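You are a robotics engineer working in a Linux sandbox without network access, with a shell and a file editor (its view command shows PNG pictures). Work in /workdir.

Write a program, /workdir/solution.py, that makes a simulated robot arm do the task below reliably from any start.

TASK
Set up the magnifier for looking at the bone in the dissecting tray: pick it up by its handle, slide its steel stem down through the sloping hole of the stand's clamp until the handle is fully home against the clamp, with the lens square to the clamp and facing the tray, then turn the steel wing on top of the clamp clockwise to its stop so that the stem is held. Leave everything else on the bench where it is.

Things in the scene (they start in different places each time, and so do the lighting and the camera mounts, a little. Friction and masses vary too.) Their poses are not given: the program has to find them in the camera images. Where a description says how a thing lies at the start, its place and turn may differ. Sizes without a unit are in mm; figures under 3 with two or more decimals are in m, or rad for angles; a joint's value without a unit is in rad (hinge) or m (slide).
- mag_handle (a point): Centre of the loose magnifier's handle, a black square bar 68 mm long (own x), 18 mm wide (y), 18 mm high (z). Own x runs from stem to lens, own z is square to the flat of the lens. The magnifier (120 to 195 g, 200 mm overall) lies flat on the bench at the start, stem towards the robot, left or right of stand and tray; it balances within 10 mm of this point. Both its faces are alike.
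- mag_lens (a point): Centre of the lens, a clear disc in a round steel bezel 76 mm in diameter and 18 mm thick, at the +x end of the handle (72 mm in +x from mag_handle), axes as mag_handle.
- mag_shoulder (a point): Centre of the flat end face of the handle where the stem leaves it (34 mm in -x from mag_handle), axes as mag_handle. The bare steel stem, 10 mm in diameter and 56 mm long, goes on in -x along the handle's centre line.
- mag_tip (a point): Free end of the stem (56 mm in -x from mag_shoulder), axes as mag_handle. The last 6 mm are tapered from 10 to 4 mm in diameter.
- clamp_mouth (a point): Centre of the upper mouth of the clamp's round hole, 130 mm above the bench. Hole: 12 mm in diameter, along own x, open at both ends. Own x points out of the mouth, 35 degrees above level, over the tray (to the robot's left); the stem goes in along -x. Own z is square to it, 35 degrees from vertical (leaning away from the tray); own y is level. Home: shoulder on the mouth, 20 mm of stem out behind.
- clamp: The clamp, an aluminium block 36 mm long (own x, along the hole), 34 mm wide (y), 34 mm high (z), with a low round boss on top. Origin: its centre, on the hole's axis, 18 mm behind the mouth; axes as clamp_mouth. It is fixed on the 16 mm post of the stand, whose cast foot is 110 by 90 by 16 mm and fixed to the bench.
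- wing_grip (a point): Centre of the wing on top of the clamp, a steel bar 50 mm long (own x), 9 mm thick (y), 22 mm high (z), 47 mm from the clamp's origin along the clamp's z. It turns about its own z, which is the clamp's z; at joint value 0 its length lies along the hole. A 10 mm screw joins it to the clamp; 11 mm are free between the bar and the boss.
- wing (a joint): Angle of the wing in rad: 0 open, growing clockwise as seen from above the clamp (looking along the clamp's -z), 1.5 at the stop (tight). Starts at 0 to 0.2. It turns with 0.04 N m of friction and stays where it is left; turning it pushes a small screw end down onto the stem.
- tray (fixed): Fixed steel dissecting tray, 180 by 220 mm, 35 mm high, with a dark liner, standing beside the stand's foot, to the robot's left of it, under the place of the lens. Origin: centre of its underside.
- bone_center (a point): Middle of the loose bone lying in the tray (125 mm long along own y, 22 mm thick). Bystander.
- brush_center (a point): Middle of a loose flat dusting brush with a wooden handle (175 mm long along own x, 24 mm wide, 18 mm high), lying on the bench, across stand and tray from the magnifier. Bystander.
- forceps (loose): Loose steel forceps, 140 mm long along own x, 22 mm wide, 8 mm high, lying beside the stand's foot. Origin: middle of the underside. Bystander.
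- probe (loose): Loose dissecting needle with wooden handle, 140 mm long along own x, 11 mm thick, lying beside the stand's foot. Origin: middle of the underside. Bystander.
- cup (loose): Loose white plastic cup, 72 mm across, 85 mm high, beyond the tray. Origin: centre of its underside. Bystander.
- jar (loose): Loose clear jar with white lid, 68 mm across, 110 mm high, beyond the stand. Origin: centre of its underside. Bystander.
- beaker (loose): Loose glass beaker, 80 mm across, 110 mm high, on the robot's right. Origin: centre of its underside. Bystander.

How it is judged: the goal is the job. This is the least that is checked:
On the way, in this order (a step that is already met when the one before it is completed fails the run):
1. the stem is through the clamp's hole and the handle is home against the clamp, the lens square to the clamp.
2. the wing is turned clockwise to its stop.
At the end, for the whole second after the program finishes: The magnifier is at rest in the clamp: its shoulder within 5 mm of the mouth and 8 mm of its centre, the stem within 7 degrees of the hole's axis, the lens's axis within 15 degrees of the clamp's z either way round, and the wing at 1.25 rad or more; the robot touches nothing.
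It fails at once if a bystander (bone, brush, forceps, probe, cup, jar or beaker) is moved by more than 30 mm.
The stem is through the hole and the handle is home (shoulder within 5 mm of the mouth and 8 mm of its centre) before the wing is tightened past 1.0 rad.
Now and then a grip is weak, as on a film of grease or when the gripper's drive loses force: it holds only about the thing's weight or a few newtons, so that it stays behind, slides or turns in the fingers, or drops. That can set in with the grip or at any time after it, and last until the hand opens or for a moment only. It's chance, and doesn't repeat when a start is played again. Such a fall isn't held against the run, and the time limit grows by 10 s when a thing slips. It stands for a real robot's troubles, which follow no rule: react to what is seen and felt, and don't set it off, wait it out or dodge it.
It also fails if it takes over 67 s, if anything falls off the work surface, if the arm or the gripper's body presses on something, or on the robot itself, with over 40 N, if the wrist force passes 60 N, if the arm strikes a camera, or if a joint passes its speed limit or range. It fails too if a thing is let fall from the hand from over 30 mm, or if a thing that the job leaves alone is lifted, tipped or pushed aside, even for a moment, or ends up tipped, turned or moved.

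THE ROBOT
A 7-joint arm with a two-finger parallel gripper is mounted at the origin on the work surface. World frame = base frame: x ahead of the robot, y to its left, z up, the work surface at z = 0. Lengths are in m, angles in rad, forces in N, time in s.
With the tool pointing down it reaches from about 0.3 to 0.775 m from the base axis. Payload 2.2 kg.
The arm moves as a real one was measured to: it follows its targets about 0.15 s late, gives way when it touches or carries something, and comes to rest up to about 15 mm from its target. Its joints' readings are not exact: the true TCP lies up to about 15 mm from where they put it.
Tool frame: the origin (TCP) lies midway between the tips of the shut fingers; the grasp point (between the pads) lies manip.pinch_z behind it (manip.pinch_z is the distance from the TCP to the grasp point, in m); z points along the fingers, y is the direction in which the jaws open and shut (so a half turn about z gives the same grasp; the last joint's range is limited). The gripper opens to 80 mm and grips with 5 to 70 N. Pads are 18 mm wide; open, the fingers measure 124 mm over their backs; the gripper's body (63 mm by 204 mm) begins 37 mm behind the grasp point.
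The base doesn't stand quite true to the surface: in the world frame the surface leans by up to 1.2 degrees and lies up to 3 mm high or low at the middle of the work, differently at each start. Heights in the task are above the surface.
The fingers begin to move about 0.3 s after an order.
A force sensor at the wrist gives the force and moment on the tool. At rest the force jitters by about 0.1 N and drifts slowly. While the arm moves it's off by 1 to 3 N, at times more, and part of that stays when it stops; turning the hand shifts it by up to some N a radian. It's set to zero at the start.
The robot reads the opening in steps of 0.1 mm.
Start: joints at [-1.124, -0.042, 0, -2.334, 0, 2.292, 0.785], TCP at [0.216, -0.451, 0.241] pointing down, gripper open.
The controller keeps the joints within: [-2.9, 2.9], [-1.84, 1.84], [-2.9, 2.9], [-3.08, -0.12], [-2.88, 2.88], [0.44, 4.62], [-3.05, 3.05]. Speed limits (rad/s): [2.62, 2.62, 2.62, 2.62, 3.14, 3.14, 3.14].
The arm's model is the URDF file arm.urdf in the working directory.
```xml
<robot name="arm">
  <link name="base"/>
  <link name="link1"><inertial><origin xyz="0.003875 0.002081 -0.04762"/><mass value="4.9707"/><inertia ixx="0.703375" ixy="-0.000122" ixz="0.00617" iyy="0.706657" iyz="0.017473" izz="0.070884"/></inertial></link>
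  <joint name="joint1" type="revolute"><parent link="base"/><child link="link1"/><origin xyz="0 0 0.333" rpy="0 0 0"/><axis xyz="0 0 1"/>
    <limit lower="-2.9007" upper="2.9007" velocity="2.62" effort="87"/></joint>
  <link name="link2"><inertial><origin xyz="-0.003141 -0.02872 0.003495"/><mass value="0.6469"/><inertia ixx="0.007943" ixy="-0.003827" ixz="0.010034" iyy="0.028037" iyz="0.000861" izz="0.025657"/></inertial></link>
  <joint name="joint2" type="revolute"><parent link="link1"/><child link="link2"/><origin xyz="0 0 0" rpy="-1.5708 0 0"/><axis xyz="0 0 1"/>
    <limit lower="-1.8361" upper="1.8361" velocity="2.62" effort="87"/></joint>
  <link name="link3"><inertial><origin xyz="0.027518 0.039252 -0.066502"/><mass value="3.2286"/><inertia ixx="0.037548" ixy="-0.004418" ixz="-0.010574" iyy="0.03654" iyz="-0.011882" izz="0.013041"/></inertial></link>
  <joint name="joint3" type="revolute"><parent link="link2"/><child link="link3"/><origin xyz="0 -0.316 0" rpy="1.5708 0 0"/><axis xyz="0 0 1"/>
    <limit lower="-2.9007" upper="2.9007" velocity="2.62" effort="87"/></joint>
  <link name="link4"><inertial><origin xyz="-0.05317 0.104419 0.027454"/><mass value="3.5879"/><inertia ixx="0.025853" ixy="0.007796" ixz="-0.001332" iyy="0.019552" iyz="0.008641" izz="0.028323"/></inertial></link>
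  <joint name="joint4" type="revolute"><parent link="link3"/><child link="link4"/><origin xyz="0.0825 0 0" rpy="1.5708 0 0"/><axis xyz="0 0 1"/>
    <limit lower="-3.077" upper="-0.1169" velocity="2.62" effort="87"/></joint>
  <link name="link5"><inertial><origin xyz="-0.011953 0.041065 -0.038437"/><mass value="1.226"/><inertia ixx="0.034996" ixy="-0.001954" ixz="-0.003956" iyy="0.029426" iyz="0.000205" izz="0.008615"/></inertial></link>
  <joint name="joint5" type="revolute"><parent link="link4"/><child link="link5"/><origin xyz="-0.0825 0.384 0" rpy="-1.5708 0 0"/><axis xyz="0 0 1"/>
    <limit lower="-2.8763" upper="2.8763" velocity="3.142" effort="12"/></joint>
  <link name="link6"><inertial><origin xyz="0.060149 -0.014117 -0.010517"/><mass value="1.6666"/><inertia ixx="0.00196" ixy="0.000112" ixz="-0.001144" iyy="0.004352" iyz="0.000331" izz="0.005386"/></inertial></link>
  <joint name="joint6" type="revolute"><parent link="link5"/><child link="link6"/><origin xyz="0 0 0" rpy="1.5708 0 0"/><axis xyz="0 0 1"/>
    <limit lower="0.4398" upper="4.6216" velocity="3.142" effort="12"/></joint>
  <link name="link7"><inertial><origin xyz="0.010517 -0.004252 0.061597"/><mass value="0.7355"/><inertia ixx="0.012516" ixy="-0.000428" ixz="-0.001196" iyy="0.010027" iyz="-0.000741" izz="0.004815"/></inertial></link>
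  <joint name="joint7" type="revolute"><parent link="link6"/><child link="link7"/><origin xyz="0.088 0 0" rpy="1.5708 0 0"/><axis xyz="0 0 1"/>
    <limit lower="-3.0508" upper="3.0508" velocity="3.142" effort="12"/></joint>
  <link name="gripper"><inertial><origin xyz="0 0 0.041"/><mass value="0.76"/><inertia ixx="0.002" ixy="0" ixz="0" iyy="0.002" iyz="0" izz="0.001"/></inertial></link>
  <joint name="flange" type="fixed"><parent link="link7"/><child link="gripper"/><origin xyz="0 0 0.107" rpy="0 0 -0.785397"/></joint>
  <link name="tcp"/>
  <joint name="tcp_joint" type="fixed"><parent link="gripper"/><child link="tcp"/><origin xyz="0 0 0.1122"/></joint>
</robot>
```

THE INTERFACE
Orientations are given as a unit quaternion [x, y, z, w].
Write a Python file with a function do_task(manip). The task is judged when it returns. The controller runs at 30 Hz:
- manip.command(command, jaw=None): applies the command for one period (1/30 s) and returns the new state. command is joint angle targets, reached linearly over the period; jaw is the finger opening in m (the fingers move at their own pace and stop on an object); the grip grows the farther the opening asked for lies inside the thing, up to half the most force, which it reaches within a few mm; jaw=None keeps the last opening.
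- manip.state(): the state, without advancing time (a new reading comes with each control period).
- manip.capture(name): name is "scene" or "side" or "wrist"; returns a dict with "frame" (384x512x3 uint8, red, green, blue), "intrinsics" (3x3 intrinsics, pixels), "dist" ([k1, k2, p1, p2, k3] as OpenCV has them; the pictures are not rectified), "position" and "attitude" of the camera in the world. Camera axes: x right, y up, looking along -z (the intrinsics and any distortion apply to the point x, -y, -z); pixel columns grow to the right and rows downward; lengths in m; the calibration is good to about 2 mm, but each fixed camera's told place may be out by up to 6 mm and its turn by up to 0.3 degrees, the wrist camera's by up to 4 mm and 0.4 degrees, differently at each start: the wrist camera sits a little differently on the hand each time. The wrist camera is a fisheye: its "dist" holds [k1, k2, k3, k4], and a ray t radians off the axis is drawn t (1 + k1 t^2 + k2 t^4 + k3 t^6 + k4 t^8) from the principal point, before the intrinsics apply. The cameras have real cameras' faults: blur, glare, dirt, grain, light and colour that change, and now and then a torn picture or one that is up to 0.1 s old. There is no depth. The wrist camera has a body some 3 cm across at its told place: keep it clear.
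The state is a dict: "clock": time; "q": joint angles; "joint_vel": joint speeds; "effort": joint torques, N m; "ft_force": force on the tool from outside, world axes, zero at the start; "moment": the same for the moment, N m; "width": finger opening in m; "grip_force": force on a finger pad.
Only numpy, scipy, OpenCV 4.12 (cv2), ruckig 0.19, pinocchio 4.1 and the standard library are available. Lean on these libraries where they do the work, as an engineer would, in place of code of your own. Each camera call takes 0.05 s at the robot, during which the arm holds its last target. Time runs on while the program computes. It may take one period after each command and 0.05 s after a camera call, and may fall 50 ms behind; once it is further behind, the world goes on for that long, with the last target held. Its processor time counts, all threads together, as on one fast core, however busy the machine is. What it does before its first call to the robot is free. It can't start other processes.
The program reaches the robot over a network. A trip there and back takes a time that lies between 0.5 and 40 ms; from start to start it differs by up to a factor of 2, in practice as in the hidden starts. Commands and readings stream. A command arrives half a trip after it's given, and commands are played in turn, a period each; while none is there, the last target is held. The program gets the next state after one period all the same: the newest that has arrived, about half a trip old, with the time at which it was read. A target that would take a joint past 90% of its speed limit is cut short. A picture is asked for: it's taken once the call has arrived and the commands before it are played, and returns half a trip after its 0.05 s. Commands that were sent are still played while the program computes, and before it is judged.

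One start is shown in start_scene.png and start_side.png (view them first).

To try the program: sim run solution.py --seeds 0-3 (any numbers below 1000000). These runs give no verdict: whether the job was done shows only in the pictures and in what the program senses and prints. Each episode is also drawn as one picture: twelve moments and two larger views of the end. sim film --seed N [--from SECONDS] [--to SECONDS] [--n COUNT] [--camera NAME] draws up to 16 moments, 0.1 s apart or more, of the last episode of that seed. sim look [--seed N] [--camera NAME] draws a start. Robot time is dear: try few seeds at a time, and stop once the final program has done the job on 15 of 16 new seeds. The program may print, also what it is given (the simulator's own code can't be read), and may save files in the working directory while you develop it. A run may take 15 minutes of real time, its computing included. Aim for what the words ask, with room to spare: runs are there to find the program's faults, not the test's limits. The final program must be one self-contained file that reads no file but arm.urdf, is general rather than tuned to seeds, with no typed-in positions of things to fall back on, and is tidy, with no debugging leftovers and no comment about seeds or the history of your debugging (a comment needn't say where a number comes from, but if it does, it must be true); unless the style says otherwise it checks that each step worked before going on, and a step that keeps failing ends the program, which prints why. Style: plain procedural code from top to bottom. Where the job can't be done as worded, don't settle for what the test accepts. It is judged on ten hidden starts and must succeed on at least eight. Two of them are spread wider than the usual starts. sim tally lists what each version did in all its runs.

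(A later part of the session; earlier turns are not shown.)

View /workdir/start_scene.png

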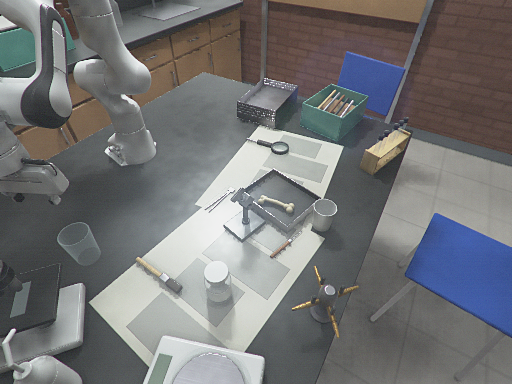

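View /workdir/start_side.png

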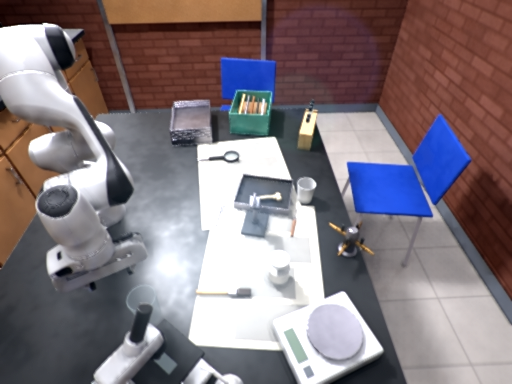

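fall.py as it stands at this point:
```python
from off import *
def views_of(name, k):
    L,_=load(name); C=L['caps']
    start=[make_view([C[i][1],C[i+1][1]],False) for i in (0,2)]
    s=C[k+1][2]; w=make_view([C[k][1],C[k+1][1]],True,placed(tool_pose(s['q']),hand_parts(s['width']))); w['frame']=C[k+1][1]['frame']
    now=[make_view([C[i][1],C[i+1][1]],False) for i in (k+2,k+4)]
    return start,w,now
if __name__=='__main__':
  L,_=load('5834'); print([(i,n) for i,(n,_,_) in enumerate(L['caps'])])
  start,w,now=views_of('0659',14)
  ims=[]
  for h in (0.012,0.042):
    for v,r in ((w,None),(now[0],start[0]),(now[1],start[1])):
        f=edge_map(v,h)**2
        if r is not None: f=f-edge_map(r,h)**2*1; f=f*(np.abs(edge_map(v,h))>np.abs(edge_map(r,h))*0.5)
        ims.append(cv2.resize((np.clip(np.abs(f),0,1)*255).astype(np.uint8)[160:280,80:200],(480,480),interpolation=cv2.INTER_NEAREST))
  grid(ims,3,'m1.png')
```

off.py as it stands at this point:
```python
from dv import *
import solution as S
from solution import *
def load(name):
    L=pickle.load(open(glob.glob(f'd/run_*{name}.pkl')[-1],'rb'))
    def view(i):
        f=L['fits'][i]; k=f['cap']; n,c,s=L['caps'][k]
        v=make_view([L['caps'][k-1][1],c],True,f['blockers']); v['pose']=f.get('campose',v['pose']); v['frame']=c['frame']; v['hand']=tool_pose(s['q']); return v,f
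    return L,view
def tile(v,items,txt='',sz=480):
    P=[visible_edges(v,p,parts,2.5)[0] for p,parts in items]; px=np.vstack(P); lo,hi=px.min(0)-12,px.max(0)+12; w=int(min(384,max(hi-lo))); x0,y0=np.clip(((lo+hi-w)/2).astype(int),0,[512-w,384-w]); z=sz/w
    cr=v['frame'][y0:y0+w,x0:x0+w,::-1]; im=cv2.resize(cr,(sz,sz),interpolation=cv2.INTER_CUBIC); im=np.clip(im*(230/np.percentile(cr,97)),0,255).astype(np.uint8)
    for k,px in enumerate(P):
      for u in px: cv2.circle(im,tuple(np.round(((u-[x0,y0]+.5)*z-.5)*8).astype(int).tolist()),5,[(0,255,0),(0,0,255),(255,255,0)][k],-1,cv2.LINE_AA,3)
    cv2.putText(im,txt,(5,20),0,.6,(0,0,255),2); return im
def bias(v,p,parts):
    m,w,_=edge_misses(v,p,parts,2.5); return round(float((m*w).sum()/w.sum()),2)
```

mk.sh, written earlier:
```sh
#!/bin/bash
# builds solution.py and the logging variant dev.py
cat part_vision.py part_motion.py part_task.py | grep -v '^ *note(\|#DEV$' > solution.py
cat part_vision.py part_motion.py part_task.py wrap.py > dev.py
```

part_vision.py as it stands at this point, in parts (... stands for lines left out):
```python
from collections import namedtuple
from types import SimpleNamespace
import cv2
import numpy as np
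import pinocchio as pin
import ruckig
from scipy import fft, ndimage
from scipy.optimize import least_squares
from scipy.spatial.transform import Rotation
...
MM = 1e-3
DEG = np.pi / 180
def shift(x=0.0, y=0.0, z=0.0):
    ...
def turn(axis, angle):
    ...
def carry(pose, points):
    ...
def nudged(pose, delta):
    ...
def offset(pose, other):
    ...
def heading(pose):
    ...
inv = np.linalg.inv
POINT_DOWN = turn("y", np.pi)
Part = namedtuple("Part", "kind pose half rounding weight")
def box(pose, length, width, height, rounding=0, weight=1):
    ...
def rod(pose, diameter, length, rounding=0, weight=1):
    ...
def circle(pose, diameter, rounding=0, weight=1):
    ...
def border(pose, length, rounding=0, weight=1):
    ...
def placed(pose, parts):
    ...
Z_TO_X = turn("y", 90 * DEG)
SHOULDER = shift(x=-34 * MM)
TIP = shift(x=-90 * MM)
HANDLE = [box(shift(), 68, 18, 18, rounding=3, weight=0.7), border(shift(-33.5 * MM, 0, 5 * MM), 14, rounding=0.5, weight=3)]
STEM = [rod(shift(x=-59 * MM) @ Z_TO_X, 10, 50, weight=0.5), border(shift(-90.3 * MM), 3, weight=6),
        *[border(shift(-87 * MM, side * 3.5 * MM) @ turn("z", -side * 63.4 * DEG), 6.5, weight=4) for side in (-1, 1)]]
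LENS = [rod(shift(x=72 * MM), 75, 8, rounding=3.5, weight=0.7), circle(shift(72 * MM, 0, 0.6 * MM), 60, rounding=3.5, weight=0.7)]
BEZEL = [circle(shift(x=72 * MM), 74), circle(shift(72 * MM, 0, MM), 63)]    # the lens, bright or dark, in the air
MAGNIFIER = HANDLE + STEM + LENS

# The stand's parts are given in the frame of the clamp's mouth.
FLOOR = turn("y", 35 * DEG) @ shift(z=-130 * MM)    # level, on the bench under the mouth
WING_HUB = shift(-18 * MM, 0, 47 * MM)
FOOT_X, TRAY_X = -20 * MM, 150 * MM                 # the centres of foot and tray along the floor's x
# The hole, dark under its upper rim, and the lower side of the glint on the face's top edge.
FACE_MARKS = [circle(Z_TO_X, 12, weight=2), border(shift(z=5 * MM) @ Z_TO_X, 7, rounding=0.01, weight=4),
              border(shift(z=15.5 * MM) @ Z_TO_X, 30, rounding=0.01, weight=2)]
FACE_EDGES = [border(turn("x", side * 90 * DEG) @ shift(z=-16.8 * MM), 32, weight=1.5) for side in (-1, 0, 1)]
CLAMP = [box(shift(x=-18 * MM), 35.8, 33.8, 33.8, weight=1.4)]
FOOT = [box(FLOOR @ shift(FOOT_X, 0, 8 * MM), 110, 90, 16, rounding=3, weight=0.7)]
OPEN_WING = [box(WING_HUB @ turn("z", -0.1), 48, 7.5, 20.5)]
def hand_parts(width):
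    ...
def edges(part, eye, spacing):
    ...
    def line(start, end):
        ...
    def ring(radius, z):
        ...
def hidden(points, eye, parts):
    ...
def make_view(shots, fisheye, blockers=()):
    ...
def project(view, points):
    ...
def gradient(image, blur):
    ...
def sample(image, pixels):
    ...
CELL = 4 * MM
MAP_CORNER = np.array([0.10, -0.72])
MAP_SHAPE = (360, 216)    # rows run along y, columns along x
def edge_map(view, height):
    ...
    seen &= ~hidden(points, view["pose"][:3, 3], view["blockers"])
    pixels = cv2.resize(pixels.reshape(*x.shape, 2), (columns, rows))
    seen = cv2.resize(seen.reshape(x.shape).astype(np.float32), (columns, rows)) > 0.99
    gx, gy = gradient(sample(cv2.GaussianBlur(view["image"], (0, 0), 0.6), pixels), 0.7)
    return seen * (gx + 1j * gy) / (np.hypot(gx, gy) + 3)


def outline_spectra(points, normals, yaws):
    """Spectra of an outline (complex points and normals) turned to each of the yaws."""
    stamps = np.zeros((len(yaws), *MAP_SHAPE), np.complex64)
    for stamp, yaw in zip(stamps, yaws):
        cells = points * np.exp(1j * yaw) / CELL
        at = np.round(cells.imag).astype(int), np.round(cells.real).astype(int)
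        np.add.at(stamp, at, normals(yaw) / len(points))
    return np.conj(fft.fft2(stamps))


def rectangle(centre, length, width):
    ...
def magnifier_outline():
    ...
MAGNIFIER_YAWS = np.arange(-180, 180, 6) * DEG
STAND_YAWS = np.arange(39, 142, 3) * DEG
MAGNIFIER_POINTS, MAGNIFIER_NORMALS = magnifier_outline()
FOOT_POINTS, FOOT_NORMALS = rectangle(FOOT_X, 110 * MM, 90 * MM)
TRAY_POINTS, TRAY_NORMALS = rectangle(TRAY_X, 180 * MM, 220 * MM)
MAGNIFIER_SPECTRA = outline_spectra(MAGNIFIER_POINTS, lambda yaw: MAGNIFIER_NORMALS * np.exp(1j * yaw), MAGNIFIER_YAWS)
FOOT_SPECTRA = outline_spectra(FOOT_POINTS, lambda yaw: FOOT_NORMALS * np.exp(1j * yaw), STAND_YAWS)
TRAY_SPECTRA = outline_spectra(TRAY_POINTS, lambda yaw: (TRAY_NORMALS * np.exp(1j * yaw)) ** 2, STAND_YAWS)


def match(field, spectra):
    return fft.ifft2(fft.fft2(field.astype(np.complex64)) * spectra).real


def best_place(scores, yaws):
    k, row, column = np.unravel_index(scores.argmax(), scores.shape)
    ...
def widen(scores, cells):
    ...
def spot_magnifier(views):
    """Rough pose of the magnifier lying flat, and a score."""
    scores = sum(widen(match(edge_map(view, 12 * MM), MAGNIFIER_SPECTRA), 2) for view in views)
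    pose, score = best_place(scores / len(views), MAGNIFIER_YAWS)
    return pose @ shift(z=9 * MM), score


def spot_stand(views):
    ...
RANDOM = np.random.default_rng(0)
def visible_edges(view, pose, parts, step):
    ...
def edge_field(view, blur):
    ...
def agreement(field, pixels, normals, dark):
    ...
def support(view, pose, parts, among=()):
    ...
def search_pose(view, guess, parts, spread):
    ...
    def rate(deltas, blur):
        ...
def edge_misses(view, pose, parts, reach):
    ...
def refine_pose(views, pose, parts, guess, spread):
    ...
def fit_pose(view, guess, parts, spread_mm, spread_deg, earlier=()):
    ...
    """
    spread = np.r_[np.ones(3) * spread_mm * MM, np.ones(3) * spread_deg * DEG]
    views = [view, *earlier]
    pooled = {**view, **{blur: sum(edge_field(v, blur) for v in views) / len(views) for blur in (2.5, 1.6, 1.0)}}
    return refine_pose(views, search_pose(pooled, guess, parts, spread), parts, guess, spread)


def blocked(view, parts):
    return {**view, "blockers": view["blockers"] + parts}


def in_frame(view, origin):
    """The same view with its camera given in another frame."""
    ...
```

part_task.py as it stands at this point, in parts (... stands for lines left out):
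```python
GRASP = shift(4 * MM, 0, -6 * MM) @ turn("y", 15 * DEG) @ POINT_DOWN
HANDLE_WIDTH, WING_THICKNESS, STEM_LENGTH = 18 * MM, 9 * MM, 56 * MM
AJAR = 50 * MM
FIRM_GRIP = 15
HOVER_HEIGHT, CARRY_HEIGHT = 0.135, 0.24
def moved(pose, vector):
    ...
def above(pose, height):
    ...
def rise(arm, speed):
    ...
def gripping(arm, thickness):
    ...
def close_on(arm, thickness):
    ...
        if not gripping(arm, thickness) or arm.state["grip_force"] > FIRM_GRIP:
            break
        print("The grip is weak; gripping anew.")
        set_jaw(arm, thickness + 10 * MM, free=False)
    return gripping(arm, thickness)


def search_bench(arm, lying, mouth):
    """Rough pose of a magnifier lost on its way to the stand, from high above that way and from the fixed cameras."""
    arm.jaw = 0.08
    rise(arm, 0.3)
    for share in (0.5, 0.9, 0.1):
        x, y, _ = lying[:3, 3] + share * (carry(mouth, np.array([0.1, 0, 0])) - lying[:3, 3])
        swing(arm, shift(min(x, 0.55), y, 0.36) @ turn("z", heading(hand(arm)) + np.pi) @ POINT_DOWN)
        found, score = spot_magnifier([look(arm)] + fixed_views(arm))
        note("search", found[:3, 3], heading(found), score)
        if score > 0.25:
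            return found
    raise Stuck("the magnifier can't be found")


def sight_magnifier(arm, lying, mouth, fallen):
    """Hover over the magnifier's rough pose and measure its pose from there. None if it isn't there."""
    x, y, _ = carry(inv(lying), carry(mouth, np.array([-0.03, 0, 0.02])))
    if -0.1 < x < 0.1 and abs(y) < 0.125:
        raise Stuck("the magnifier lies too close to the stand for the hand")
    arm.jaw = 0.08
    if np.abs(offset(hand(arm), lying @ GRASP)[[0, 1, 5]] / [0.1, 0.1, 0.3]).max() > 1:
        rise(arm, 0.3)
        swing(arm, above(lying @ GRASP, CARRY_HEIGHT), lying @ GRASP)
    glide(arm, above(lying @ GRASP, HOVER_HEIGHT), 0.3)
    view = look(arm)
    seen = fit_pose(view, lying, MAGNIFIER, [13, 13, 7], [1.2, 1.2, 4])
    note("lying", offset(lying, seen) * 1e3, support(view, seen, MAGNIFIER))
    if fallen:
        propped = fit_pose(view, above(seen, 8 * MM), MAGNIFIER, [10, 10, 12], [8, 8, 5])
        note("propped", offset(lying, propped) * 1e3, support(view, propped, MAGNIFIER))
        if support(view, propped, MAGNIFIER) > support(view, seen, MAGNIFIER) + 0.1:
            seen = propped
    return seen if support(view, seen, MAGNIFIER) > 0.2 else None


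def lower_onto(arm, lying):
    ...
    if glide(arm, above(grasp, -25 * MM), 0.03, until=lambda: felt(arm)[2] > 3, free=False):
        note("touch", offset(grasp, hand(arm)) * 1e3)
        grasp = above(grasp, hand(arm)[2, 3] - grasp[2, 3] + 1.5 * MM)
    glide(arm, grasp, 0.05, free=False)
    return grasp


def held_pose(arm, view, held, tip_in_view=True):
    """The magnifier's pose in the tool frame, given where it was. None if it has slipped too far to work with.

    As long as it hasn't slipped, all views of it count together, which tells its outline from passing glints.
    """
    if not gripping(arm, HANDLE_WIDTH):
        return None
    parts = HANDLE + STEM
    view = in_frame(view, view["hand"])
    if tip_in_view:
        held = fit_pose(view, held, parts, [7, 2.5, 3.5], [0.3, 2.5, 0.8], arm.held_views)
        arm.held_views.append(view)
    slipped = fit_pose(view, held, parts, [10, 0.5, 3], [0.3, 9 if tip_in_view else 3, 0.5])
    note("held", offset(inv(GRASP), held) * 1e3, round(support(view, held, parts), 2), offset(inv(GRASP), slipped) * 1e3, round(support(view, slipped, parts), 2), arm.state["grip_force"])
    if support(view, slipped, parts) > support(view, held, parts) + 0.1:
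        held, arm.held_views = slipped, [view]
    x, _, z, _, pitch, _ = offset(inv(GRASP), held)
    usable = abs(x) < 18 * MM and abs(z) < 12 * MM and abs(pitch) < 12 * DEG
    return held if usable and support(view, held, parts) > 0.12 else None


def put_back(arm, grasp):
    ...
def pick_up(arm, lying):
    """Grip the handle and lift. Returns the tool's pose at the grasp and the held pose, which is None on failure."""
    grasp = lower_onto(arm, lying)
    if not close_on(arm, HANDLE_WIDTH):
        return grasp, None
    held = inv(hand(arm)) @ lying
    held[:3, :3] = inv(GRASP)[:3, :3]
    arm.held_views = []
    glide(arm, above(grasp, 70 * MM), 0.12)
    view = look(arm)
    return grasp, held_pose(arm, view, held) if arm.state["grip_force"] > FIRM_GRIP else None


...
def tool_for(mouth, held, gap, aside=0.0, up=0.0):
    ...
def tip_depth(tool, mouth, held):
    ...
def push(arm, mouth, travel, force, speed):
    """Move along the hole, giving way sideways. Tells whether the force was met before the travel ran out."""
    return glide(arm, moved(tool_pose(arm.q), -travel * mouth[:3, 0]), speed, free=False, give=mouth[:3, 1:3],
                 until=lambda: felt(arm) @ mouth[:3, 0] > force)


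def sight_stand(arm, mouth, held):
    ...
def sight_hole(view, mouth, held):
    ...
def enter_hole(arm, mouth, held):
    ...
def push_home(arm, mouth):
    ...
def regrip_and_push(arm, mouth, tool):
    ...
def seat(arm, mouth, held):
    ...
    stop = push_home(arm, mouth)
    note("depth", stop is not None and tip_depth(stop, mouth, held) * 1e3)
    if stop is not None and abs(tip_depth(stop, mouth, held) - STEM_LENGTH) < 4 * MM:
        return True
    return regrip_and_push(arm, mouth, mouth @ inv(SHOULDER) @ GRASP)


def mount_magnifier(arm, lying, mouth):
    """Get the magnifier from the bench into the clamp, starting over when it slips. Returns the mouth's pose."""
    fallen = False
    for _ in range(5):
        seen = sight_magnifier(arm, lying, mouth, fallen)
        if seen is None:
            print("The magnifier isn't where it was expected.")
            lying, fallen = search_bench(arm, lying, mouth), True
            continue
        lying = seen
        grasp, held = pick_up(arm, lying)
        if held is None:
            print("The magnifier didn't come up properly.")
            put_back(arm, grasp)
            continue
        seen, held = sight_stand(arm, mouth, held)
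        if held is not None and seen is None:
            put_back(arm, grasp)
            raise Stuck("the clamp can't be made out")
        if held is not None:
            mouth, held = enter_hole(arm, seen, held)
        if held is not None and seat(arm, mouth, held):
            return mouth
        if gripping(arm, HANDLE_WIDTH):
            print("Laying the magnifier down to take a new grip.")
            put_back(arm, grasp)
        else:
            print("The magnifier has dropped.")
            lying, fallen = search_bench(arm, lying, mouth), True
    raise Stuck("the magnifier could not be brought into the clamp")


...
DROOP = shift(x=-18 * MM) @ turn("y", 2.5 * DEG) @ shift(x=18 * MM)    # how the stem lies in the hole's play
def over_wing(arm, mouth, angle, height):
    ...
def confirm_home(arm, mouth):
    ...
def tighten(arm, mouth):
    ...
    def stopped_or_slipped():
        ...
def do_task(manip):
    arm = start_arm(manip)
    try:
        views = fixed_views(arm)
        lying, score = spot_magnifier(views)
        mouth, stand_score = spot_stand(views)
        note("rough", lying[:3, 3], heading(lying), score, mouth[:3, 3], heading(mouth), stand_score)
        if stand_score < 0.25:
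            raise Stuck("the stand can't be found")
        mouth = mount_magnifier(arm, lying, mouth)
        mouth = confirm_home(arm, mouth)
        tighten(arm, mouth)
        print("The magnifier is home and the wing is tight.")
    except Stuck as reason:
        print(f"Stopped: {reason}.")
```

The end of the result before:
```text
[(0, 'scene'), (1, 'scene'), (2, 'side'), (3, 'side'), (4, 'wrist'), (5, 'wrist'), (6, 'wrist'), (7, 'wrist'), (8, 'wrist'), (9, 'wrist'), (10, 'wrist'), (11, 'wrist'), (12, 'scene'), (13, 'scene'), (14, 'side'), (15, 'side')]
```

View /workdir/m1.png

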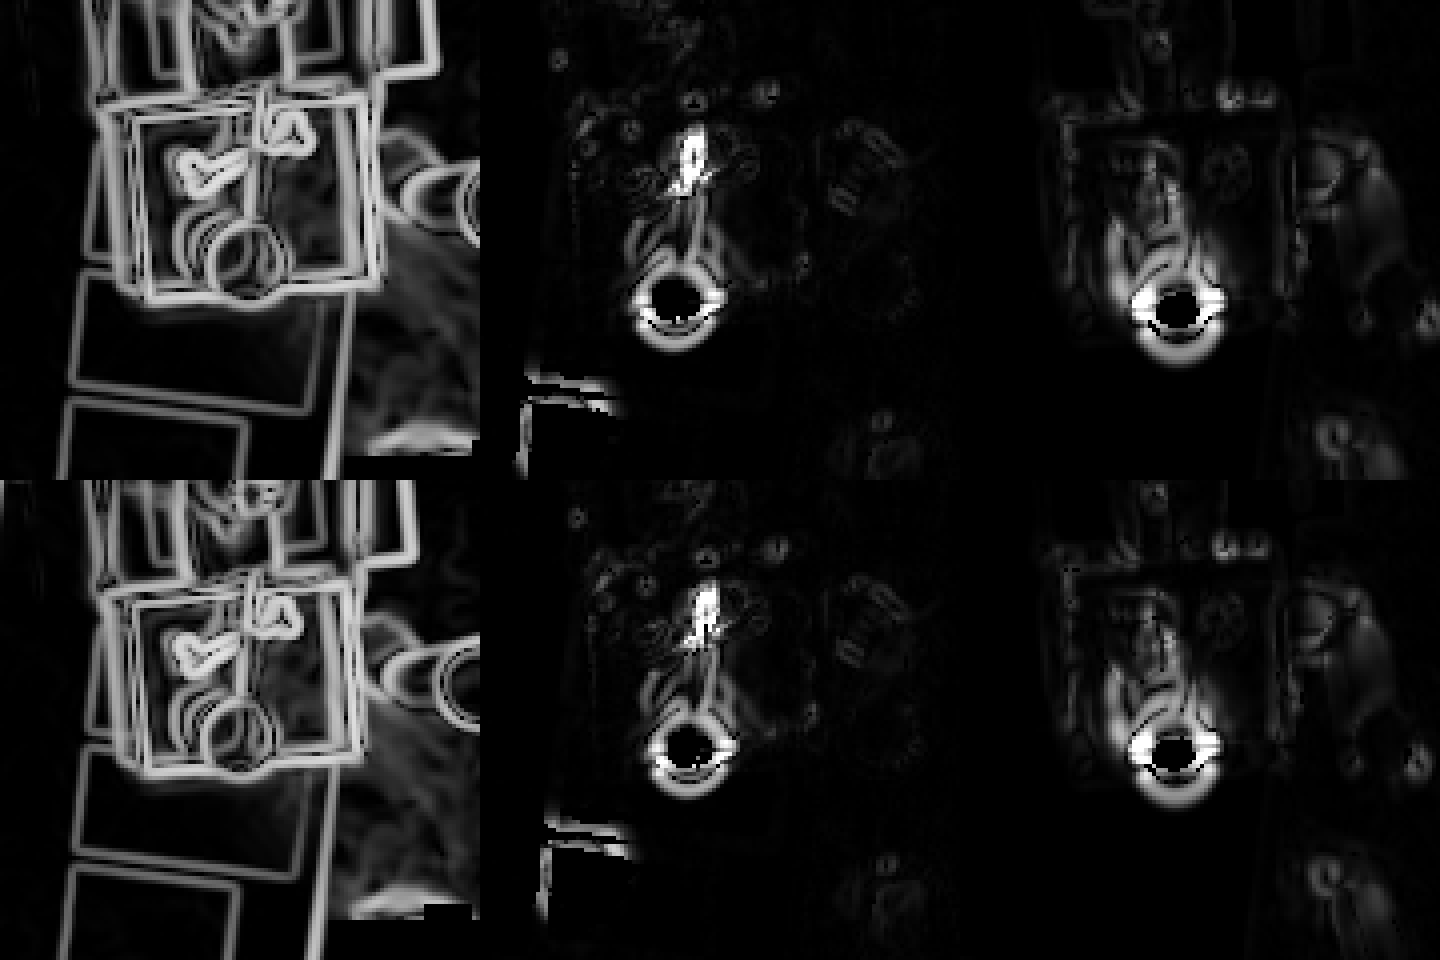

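```bash
cd /workdir && cat > fall2.py <<'E'
from fall import *
def outline():
    around = np.exp(2j * np.pi * np.arange(50) / 50)
    hp,hn=rectangle(0,68*MM,18*MM); sp,sn=rectangle(-62*MM,56*MM,10*MM)
    return np.r_[hp[hn.real==0],sp[sn.real==0],72*MM+38*MM*around,72*MM+30*MM*around], np.r_[hn[hn.real==0],sn[sn.real==0],around,around]
P,N=outline()
SP=outline_spectra(P,lambda y:(N*np.exp(1j*y))**2,MAGNIFIER_YAWS)
BARE=[box(shift(),66,16.5,16.5,weight=.7)]+STEM+[circle(shift(x=72*MM,z=4*MM),75,weight=.7),circle(shift(72*MM,0,2*MM),62,weight=.7)]
for name,k in (('0659',14),('5834',10)):
  start,w,now=views_of(name,k)
  out=[]
  for h in (0.012,0.027,0.042):
    t=time.process_time()
    s=[widen(match(edge_map(w,h)**2,SP),2)]+[widen(match(edge_map(v,h)**2-edge_map(r,h)**2,SP),2) for v,r in zip(now,start)]
    for lab,sc in (('w',s[0]),('f',(s[1]+s[2])/2),('all',sum(s)/3)):
        p,v=best_place(sc,MAGNIFIER_YAWS); 
        yy,xx=np.mgrid[:360,:216]; far=np.hypot(xx*CELL+MAP_CORNER[0]-p[0,3],yy*CELL+MAP_CORNER[1]-p[1,3])>0.04
        print(name,h,lab,p[:2,3]*1e3,round(heading(p),2),round(v,3),'next',round((sc*far).max(),3))
    out.append((v,p@shift(z=h-.003)))
    print(time.process_time()-t)
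  g=max(out,key=lambda o:o[0])[1]
  f=fit_pose(w,g,BARE,[10,10,10],[8,8,4]); print(offset(g,f)*1e3,[round(support(w,f,x,BARE),2) for x in (BARE[:1],STEM,BARE[-2:])])
  cv2.imwrite(f'm_{name}.png',tile(w,[(f,BARE)],sz=600))
cv2.imwrite('m1.png',np.hstack([cv2.imread(f'm_{n}.png') for n in ('0659','5834')]))
E
OMP_NUM_THREADS=1 python3 fall2.py
```

View /workdir/m1.png

```text
0659 0.012 w [772.  60.] -1.68 0.391 next 0.382
0659 0.012 f [632. 152.] 1.68 0.356 next 0.271
0659 0.012 all [632. 156.] 1.68 0.255 next 0.21
0.49612694300000015
0659 0.027 w [764.  60.] -1.68 0.394 next 0.387
0659 0.027 f [636. 136.] 1.68 0.385 next 0.28
0659 0.027 all [640. 136.] 1.68 0.247 next 0.219
0.5311461000000002
0659 0.042 w [756.  64.] -1.68 0.397 next 0.39
0659 0.042 f [636. 120.] 1.68 0.394 next 0.288
0659 0.042 all [648. 116.] 1.68 0.319 next 0.246
0.45824029600000005
[-11.81 -15.68   2.21  23.35  25.11  -6.44] [0.51, 0.62, 0.62]
5834 0.012 w [756. 252.] -0.73 0.485 next 0.428
5834 0.012 f [724. 260.] -0.73 0.257 next 0.177
5834 0.012 all [744. 256.] -0.73 0.305 next 0.19
0.4654607239999997
5834 0.027 w [748. 248.] -0.73 0.461 next 0.427
5834 0.027 f [728. 244.] -0.73 0.248 next 0.179
5834 0.027 all [736. 240.] -0.73 0.3 next 0.181
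0.448700144
5834 0.042 w [684.   8.] -1.68 0.434 next 0.428
5834 0.042 f [732. 224.] -0.73 0.218 next 0.173
5834 0.042 all [736. 240.] -0.73 0.26 next 0.172
0.4369789220000002
[  8.62   7.59   5.62  38.97 -54.91  18.1 ] [0.42, 0.69, 0.66]
```

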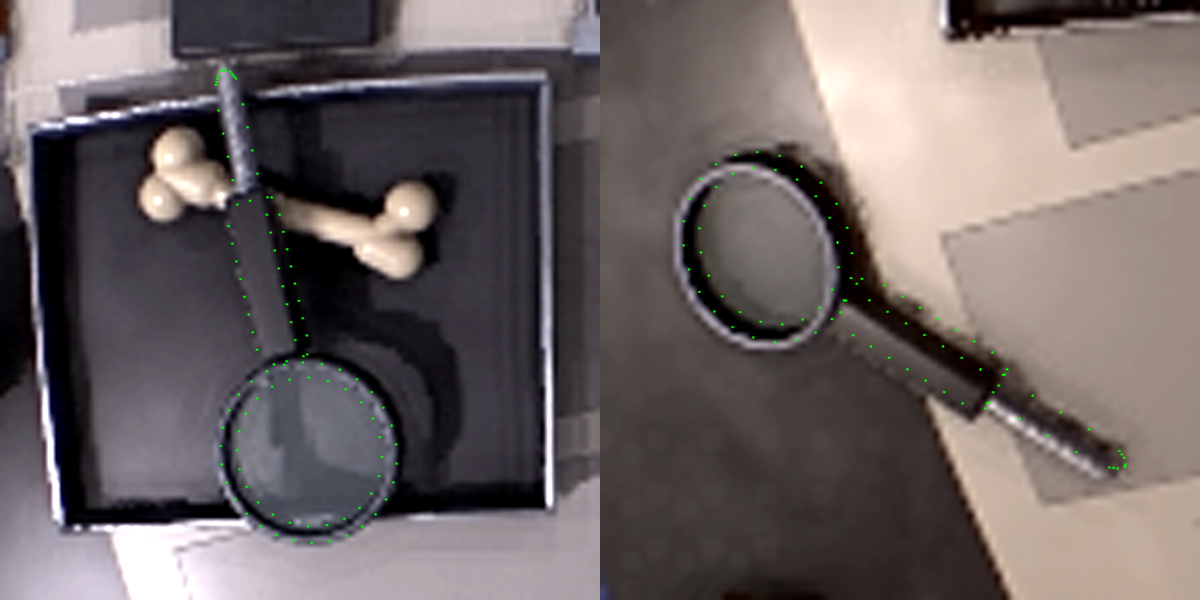

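```bash
cd /workdir && cat > fall3.py <<'E'
from off import *
import os
def mk(dz,do,di,hw): return [box(shift(),66,hw,hw,weight=.7)]+STEM+[circle(shift(x=72*MM,z=dz*MM),do,weight=.7),circle(shift(72*MM,0,2*MM),di,weight=.7)]
B=[box(shift(),66,16.5,16.5,weight=.7)]+STEM+[rod(shift(x=72*MM),75,14,weight=.5),circle(shift(72*MM,0,7*MM),63,weight=.7)]
rng=np.random.default_rng(1); ims=[]
for fn in sorted(glob.glob('d/run_*.pkl'),key=os.path.getmtime)[-20:]:
    try: L,view=load(fn[-8:-4])
    except Exception as e: continue
    for i,f in enumerate(L['fits']):
        if len(f['parts'])!=len(MAGNIFIER) or (i and L['fits'][i-1]['cap']==f['cap']): continue
        v,_=view(i); p0=fit_pose(v,f['guess'],MAGNIFIER,[13,13,7],[1.2,1.2,4])
        g=nudged(p0,rng.normal(size=6)*[.006,.006,.006,.07,.07,.04])
        for BB in (mk(4,75,62,16.5),B):
            p=fit_pose(v,g,BB,[10,10,10],[8,8,4])
            print(fn[-8:-4],i,round(support(v,p0,MAGNIFIER),2),offset(p0,p)*[1e3,1e3,1e3,57,57,57],[round(support(v,p,x,BB),2) for x in (BB[:1],STEM,BB[-2:],BB)])
        ims.append(tile(v,[(p,B)],fn[-8:-4],sz=320))
grid(ims[-20:],5,'m1.png')
E
OMP_NUM_THREADS=1 python3 fall3.py
```

View /workdir/m1.png

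```text
3856 0 0.33 [-0.59 -0.15  5.74 -1.57 -4.17  0.36] [0.55, 0.71, 0.82, 0.7]
3856 0 0.33 [-0.55 -1.16  4.19 -4.48 -2.45  1.13] [0.64, 0.41, 0.83, 0.68]
5834 0 0.49 [ 5.82 -0.7   5.37 -1.08  1.75 -0.69] [0.75, 0.69, 0.69, 0.71]
5834 0 0.49 [ 5.27 -0.86  2.34 -1.64  0.71 -0.94] [0.72, 0.71, 0.64, 0.69]
0659 0 0.51 [ 2.48  0.54  9.99  2.18  2.43 -0.3 ] [0.76, 0.71, 0.68, 0.72]
0659 0 0.51 [ 1.16  0.62  0.89  2.21 12.12 -0.38] [0.74, 0.71, 0.61, 0.67]
0659 9 0.22 [-17.02   5.28   4.74  -1.54  -6.06   9.48] [0.24, 0.11, 0.5, 0.32]
0659 9 0.22 [-17.31   5.71   4.16   0.1   -3.37   9.62] [0.27, 0.11, 0.51, 0.34]
0659 11 0.22 [-24.61  15.53  10.08   1.15  -8.5   12.21] [0.06, 0.31, 0.62, 0.42]
0659 11 0.22 [-23.28  16.98   3.34   1.02  -9.42  11.35] [0.08, 0.26, 0.68, 0.44]
0659 13 0.2 [ 7.61  0.35 -4.02  5.18  1.33  0.09] [0.37, 0.62, 0.05, 0.34]
0659 13 0.2 [ 8.19  0.77 -4.65  5.23  1.65  0.39] [0.36, 0.63, 0.04, 0.31]
0659 15 0.25 [-2.73 -5.87  4.19 -0.41 -6.59 -4.33] [0.53, 0.59, 0.01, 0.28]
0659 15 0.25 [-2.9  -2.93  3.43  1.62 -3.36 -2.27] [0.17, 0.57, 0.05, 0.19]
```

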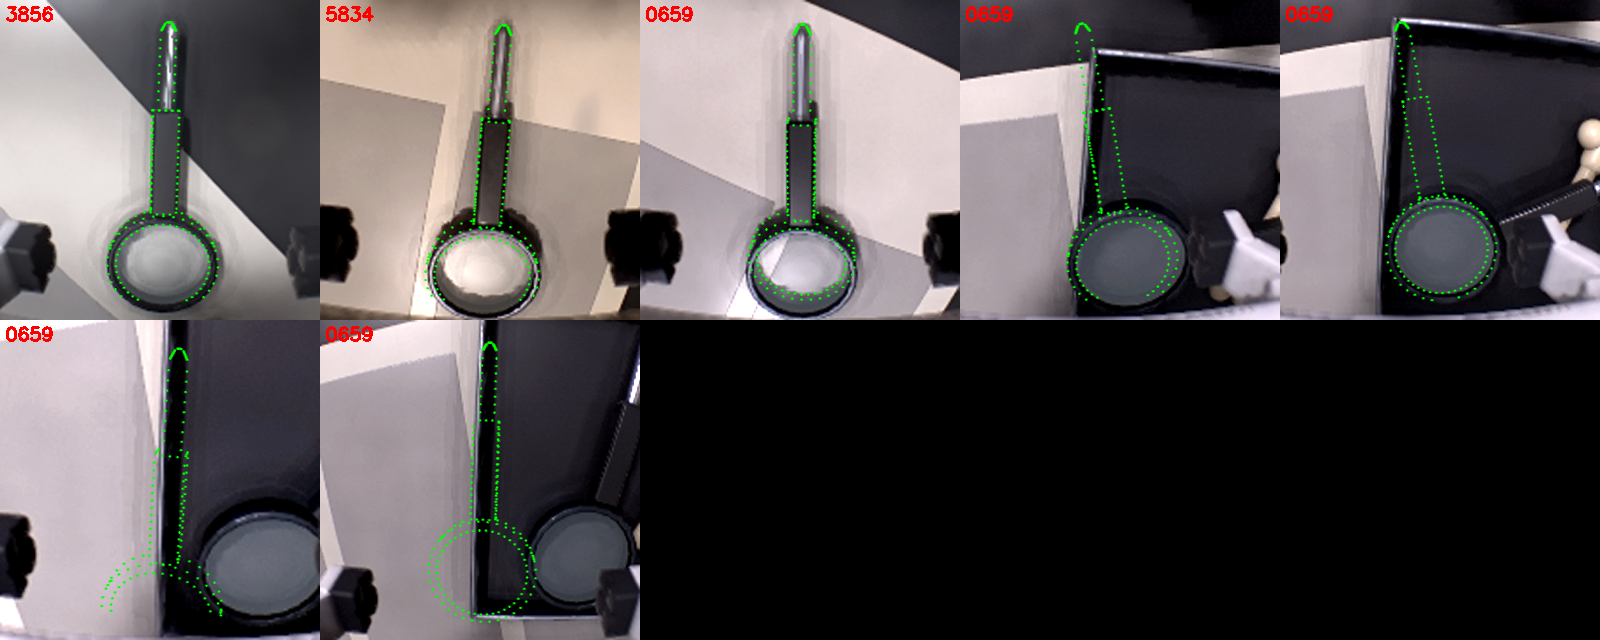

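```bash
cd /workdir && cat > fall3.py <<'E'
from off import *
import os
def mk(zo,do,zi,di,hw): return [box(shift(),66,hw,hw,weight=.7)]+STEM+[circle(shift(x=72*MM,z=zo*MM),do,weight=.7),circle(shift(72*MM,0,zi*MM),di,weight=.7)]
V=dict(a=mk(4,75,2,62,16.5),b=mk(7,75,7,64,17),c=mk(6,76,1,61,17.5),d=mk(3,77,1,61,18),e=mk(7,76,2,62,17))
rng=np.random.default_rng(1); R={k:[] for k in V}
for fn in sorted(glob.glob('d/run_*.pkl'),key=os.path.getmtime):
    try: L,view=load(fn[-8:-4]); v,f=view(0)
    except Exception as e: continue
    p0=fit_pose(v,f['guess'],MAGNIFIER,[13,13,7],[1.2,1.2,4])
    for r in range(2):
      g=nudged(p0,rng.normal(size=6)*[.006,.006,.006,.07,.07,.04])
      for k,BB in V.items():
        p=fit_pose(v,g,BB,[10,10,10],[6,6,4])
        R[k].append(np.r_[offset(p0,p)*[1e3,1e3,1e3,57,57,57],min(support(v,p,x,BB) for x in (BB[:1],STEM,BB[-2:])),support(v,p0,MAGNIFIER)])
for k,r in R.items():
    r=np.array(r); print(k,len(r),'mean',r.mean(0),'sd',r.std(0),'maxabs',np.abs(r[:,:6]).max(0),'min',r[:,6:].min(0))
E
OMP_NUM_THREADS=1 python3 fall3.py
```

```text
a 40 mean [ 1.1   0.17  3.11 -0.07 -2.5  -0.34  0.47  0.42] sd [2.16 1.02 5.15 3.   3.64 0.9  0.13 0.06] maxabs [ 6.5   4.37 15.58  9.79  9.21  4.31] min [0.21 0.3 ]
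b 40 mean [ 1.64  0.12  0.86  0.11 -1.03 -0.49  0.49  0.42] sd [2.07 0.62 4.41 2.75 3.35 1.09 0.14 0.06] maxabs [ 5.95  1.83 13.13  9.31  8.16  4.33] min [0.23 0.3 ]
c 40 mean [ 2.02  0.27  0.93 -0.04 -2.01 -0.45  0.48  0.42] sd [2.27 0.78 4.66 2.87 3.68 1.   0.15 0.06] maxabs [ 7.01  4.38 10.5   9.53  8.35  4.44] min [0.13 0.3 ]
d 40 mean [ 1.23  0.37 -0.47 -0.25 -3.07 -0.36  0.47  0.42] sd [1.51 0.85 3.72 3.16 3.68 0.67 0.13 0.06] maxabs [ 4.69  3.89  8.06 10.89  8.67  3.11] min [0.25 0.3 ]
e 40 mean [ 1.73  0.33  1.44 -0.12 -1.74 -0.43  0.49  0.42] sd [1.94 0.9  4.74 2.94 3.89 0.96 0.14 0.06] maxabs [ 6.42  4.4  13.35 10.03  8.46  4.29] min [0.28 0.3 ]
```

```bash
cd /workdir && cp part_vision.py bak_vision.py && cp part_task.py bak_task.py && python3 - <<'E'
import re
v=open('part_vision.py').read()
v=v.replace('''MAGNIFIER = HANDLE + STEM + LENS
''','''MAGNIFIER = HANDLE + STEM + LENS
# After a fall it may lie on a dark ground, so that either side of an edge may be the darker.
FALLEN_PIECES = [[box(shift(), 66, 18, 18, weight=0.7)], STEM,
                 [circle(shift(72 * MM, 0, 3 * MM), 77, weight=0.7), circle(shift(72 * MM, 0, MM), 61, weight=0.7)]]
''')
old=v[v.index('def outline_spectra'):v.index('def match(')]
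new='''def outline_spectra(pieces, yaws, power):
    """Spectra of an outline turned to each of the yaws. Its pieces are points and their normals, as complex numbers.

    With the normals to the power of 2 it doesn't matter which side of an edge is the darker.
    """
    points, normals = np.hstack(pieces)
    stamps = np.zeros((len(yaws), *MAP_SHAPE), np.complex64)
    for stamp, yaw in zip(stamps, yaws):
        cells = points * np.exp(1j * yaw) / CELL
        at = np.round(cells.imag).astype(int), np.round(cells.real).astype(int)
        np.add.at(stamp, at, (normals * np.exp(1j * yaw)) ** power / len(points))
    return np.conj(fft.fft2(stamps))


def rectangle(centre, length, width, sides=(1j, -1j, 1, -1)):
    """Points on those sides of a rectangle that have the given outward normals, and the normals."""
    pieces = []
    for normal in sides:
        extent, distance = (width, length / 2) if normal.real else (length, width / 2)
        along = np.arange(-extent / 2, extent / 2, 2 * MM) + MM
        pieces.append([centre + normal * (distance + 1j * along), np.full(len(along), normal)])
    return np.hstack(pieces)


def lens_ring(radius, count, outward=1):
    around = np.exp(2j * np.pi * np.arange(count) / count)
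    return np.array([72 * MM + radius * around, outward * around])


MAGNIFIER_YAWS = np.arange(-180, 180, 6) * DEG
STAND_YAWS = np.arange(39, 142, 3) * DEG
MAGNIFIER_SPECTRA = outline_spectra([rectangle(0, 68 * MM, 18 * MM, (1j, -1j, -1)),
                                     lens_ring(39 * MM, 80), lens_ring(29 * MM, 80, -1)], MAGNIFIER_YAWS, 1)
FALLEN_SPECTRA = outline_spectra([rectangle(0, 68 * MM, 18 * MM, (1j, -1j)), rectangle(-62 * MM, 56 * MM, 10 * MM, (1j, -1j)),
                                  lens_ring(38 * MM, 50), lens_ring(30 * MM, 50)], MAGNIFIER_YAWS, 2)
FOOT_SPECTRA = outline_spectra([rectangle(FOOT_X, 110 * MM, 90 * MM)], STAND_YAWS, 1)
TRAY_SPECTRA = outline_spectra([rectangle(TRAY_X, 180 * MM, 220 * MM)], STAND_YAWS, 2)


'''
v=v.replace(old,new)
v=v.replace('''    """Rough pose of the magnifier lying flat, and a score."""''','''    """Rough pose of the magnifier lying flat."""''')
v=v.replace('''    pose, score = best_place(scores / len(views), MAGNIFIER_YAWS)
    return pose @ shift(z=9 * MM), score
''','''    return best_place(scores, MAGNIFIER_YAWS)[0] @ shift(z=9 * MM)


def spot_fallen(wrist, views, first_views):
    """Rough pose of the magnifier on the bench or across the tray. In the fixed cameras only new edges count."""
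    found = []
    for height in (12 * MM, 40 * MM):
        fields = [edge_map(view, height) ** 2 - edge_map(first, height) ** 2 for view, first in zip(views, first_views)]
        scores = sum(widen(match(field, FALLEN_SPECTRA), 2) for field in fields + [edge_map(wrist, height) ** 2])
        pose, score = best_place(scores, MAGNIFIER_YAWS)
        found.append((score, pose @ shift(z=height - 3 * MM)))
    return max(found, key=lambda candidate: candidate[0])[1]
''')
v=v.replace('''def blocked(view, parts):''','''def fit_fallen(view, guess):
    """The pose of a magnifier that may lie propped on something. None unless handle, stem and lens all show."""
    parts = sum(FALLEN_PIECES, [])
    pose = fit_pose(view, guess, parts, 10, [6, 6, 4])
    note("fallen", pose[:3, 3] * 1e3, offset(guess, pose) * 1e3, [round(support(view, pose, piece, parts), 2) for piece in FALLEN_PIECES])
    return pose if min(support(view, pose, piece, parts) for piece in FALLEN_PIECES) > 0.2 else None


def blocked(view, parts):''')
open('part_vision.py','w').write(v)

t=open('part_task.py').read()
t=t.replace('''def search_bench(arm, lying, mouth):''','''def search_bench(arm, lying, mouth, first_views):''')
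t=t.replace('''        found, score = spot_magnifier([look(arm)] + fixed_views(arm))
        note("search", found[:3, 3], heading(found), score)
        if score > 0.25:
''','''        view = look(arm)
        found = fit_fallen(view, spot_fallen(view, fixed_views(arm), first_views))
        if found is not None:
''')
t=t.replace("if -0.1 < x < 0.1 and","if -0.13 < x < 0.1 and")
old=t[t.index('    seen = fit_pose(view, lying, MAGNIFIER'):t.index('def held_pose')]
new='''    if not fallen:
        seen = fit_pose(view, lying, MAGNIFIER, [13, 13, 7], [1.2, 1.2, 4])
        note("lying", offset(lying, seen) * 1e3, support(view, seen, MAGNIFIER))
        if support(view, seen, MAGNIFIER) > 0.26:
            return seen
    return fit_fallen(view, lying)


def lower_onto(arm, lying):
    """Bring the fingers round the handle, feeling for the bench. Returns the tool's pose."""
    grasp = lying @ GRASP
    arm.jaw = 40 * MM
    tare(arm)
    if glide(arm, above(grasp, 14 * MM), 0.14, until=lambda: felt(arm)[2] > 10):
        rise(arm, 0.2)
        raise Stuck("something is in the hand's way to the magnifier")
    wait(arm, 0.25)
    tare(arm)
    if glide(arm, above(grasp, -14 * MM), 0.03, until=lambda: felt(arm)[2] > 3, free=False):
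        note("touch", offset(grasp, hand(arm)) * 1e3)
        grasp = above(grasp, hand(arm)[2, 3] - grasp[2, 3] + 1.5 * MM)
    glide(arm, grasp, 0.05, free=False)
    return grasp


'''
t=t.replace(old,new)
t=t.replace("def mount_magnifier(arm, lying, mouth):","def mount_magnifier(arm, mouth, first_views):")
t=t.replace("    fallen = False\n","    lying, fallen = spot_magnifier(first_views), False\n")
t=t.replace("search_bench(arm, lying, mouth), True","search_bench(arm, lying, mouth, first_views), True")
t=t.replace('''        lying, score = spot_magnifier(views)
        mouth, stand_score = spot_stand(views)
        note("rough", lying[:3, 3], heading(lying), score, mouth[:3, 3], heading(mouth), stand_score)
        if stand_score < 0.25:''','''        mouth, score = spot_stand(views)
        note("rough", mouth[:3, 3], heading(mouth), score)
        if score < 0.25:''')
t=t.replace("mount_magnifier(arm, lying, mouth)","mount_magnifier(arm, mouth, views)")
t=t.replace("    for _ in range(5):\n        seen = sight_mag","    note('magnifier', lying[:3, 3], heading(lying))\n    for _ in range(5):\n        seen = sight_mag")
t=t.replace('''    """Move along the hole, giving way sideways. Tells whether the force was met before the travel ran out."""''','''    """Move along the hole, giving way sideways. Tells whether the force was met before the travel ran out."""''')
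open('part_task.py','w').write(t)
E
./mk.sh; grep -h touch out_*.txt; cat > /tmp/c.py <<'E'
import sys; sys.path.insert(0,'/workdir')
from fall import *
import importlib.util, os
ns={}; exec(open('bak_vision.py').read(),ns)
for n in ('MAGNIFIER','FOOT','TRAY'): print(n,np.abs(ns[n+'_SPECTRA']-getattr(S,n+'_SPECTRA')).max())
for name,k in (('0659',14),('5834',10)):
    start,w,now=views_of(name,k); t=time.process_time(); g=spot_fallen(w,now,start); f=fit_fallen(w,g); print(g[:3,3],f[:3,3],offset(g,f),time.process_time()-t)
for fn in sorted(glob.glob('d/run_*.pkl'),key=os.path.getmtime):
    try: L,_=load(fn[-8:-4])
    except Exception: continue
    print([x[1] for x in L['text'] if x[1].startswith('touch')][:1])
E
OMP_NUM_THREADS=1 python3 /tmp/c.py
```

```text
    [  5.7] touch [ 0.95 -0.73 -4.52  0.27  0.3   0.76]
    [  5.7] touch [ 1.06 -0.5  -5.08 -0.21 -0.02  0.41]
    [  6.3] touch [-1.41 -0.87  2.93  4.67 -1.35  1.82]
    [  6.5] touch [-0.57 -1.07  0.34  2.41  0.01  1.97]
    [ 27.2] touch [  7.51  -0.18 -19.4   -2.58   5.21  -4.32]
    [ 32.9] touch [  6.    -0.09 -18.4   -1.25   4.63   0.7 ]
    [ 38.8] touch [ 16.7   -1.14 -33.56  10.75  26.52  -8.29]
    [ 45.0] touch [  4.61  -0.27 -22.57   5.57   0.09  12.44]
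MAGNIFIER 0.008438839
FOOT 0.03673103
TRAY 0.0
[0.64 0.12 0.04] [0.67 0.11 0.04] [-0.01 -0.02  0.    0.03  0.03 -0.01] 1.3274128419999998
[0.74 0.26 0.01] [0.76 0.26 0.02] [ 0.01  0.01  0.01  0.02 -0.05  0.02] 1.2165237300000005
['touch True [-3.56 -3.51 -6.41 -6.16  6.06  6.71]']
['touch True [-0.41 -0.28 -1.61  1.94 -1.17  0.54]']
['touch True [-2.35 -0.31  7.72 -0.84 -0.3   0.46]']
['touch True [-1.15 -0.82  2.52  0.23  0.25  0.46]']
['touch True [-2.2  -0.17  7.12  0.35  0.07 -0.03]']
['touch [-2.33 -1.4   7.98  6.66  0.02  1.29]']
['touch [-0.9  -0.47  2.25  0.5   0.38  0.21]']
['touch [-0.61 -0.81  2.31  3.31 -1.19  1.29]']
['touch [-2.36 -0.68  6.67  3.83 -1.16  2.  ]']
['touch [-1.97 -0.16  6.22  0.44 -0.13  1.74]']
['touch [-1.54 -0.32  5.14  0.43 -0.    0.3 ]']
['touch [ 1.08 -0.75 -5.49  0.27  0.21  0.28]']
['touch [ 0.26 -0.83 -3.61  4.21 -0.92  1.5 ]']
['touch [-0.97 -0.61  1.23  0.49  0.22  0.  ]']
['touch [-0.7  -0.89  0.27  4.71 -1.46  1.1 ]']
['touch [-0.01 -0.8  -2.99  3.79 -1.    1.34]']
['touch [ 1.08 -0.75 -5.49  0.27  0.21  0.28]']
['touch [ 0.95 -0.73 -4.52  0.27  0.3   0.76]']
['touch [-1.41 -0.87  2.93  4.67 -1.35  1.82]']
['touch [-0.57 -1.07  0.34  2.41  0.01  1.97]']
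```

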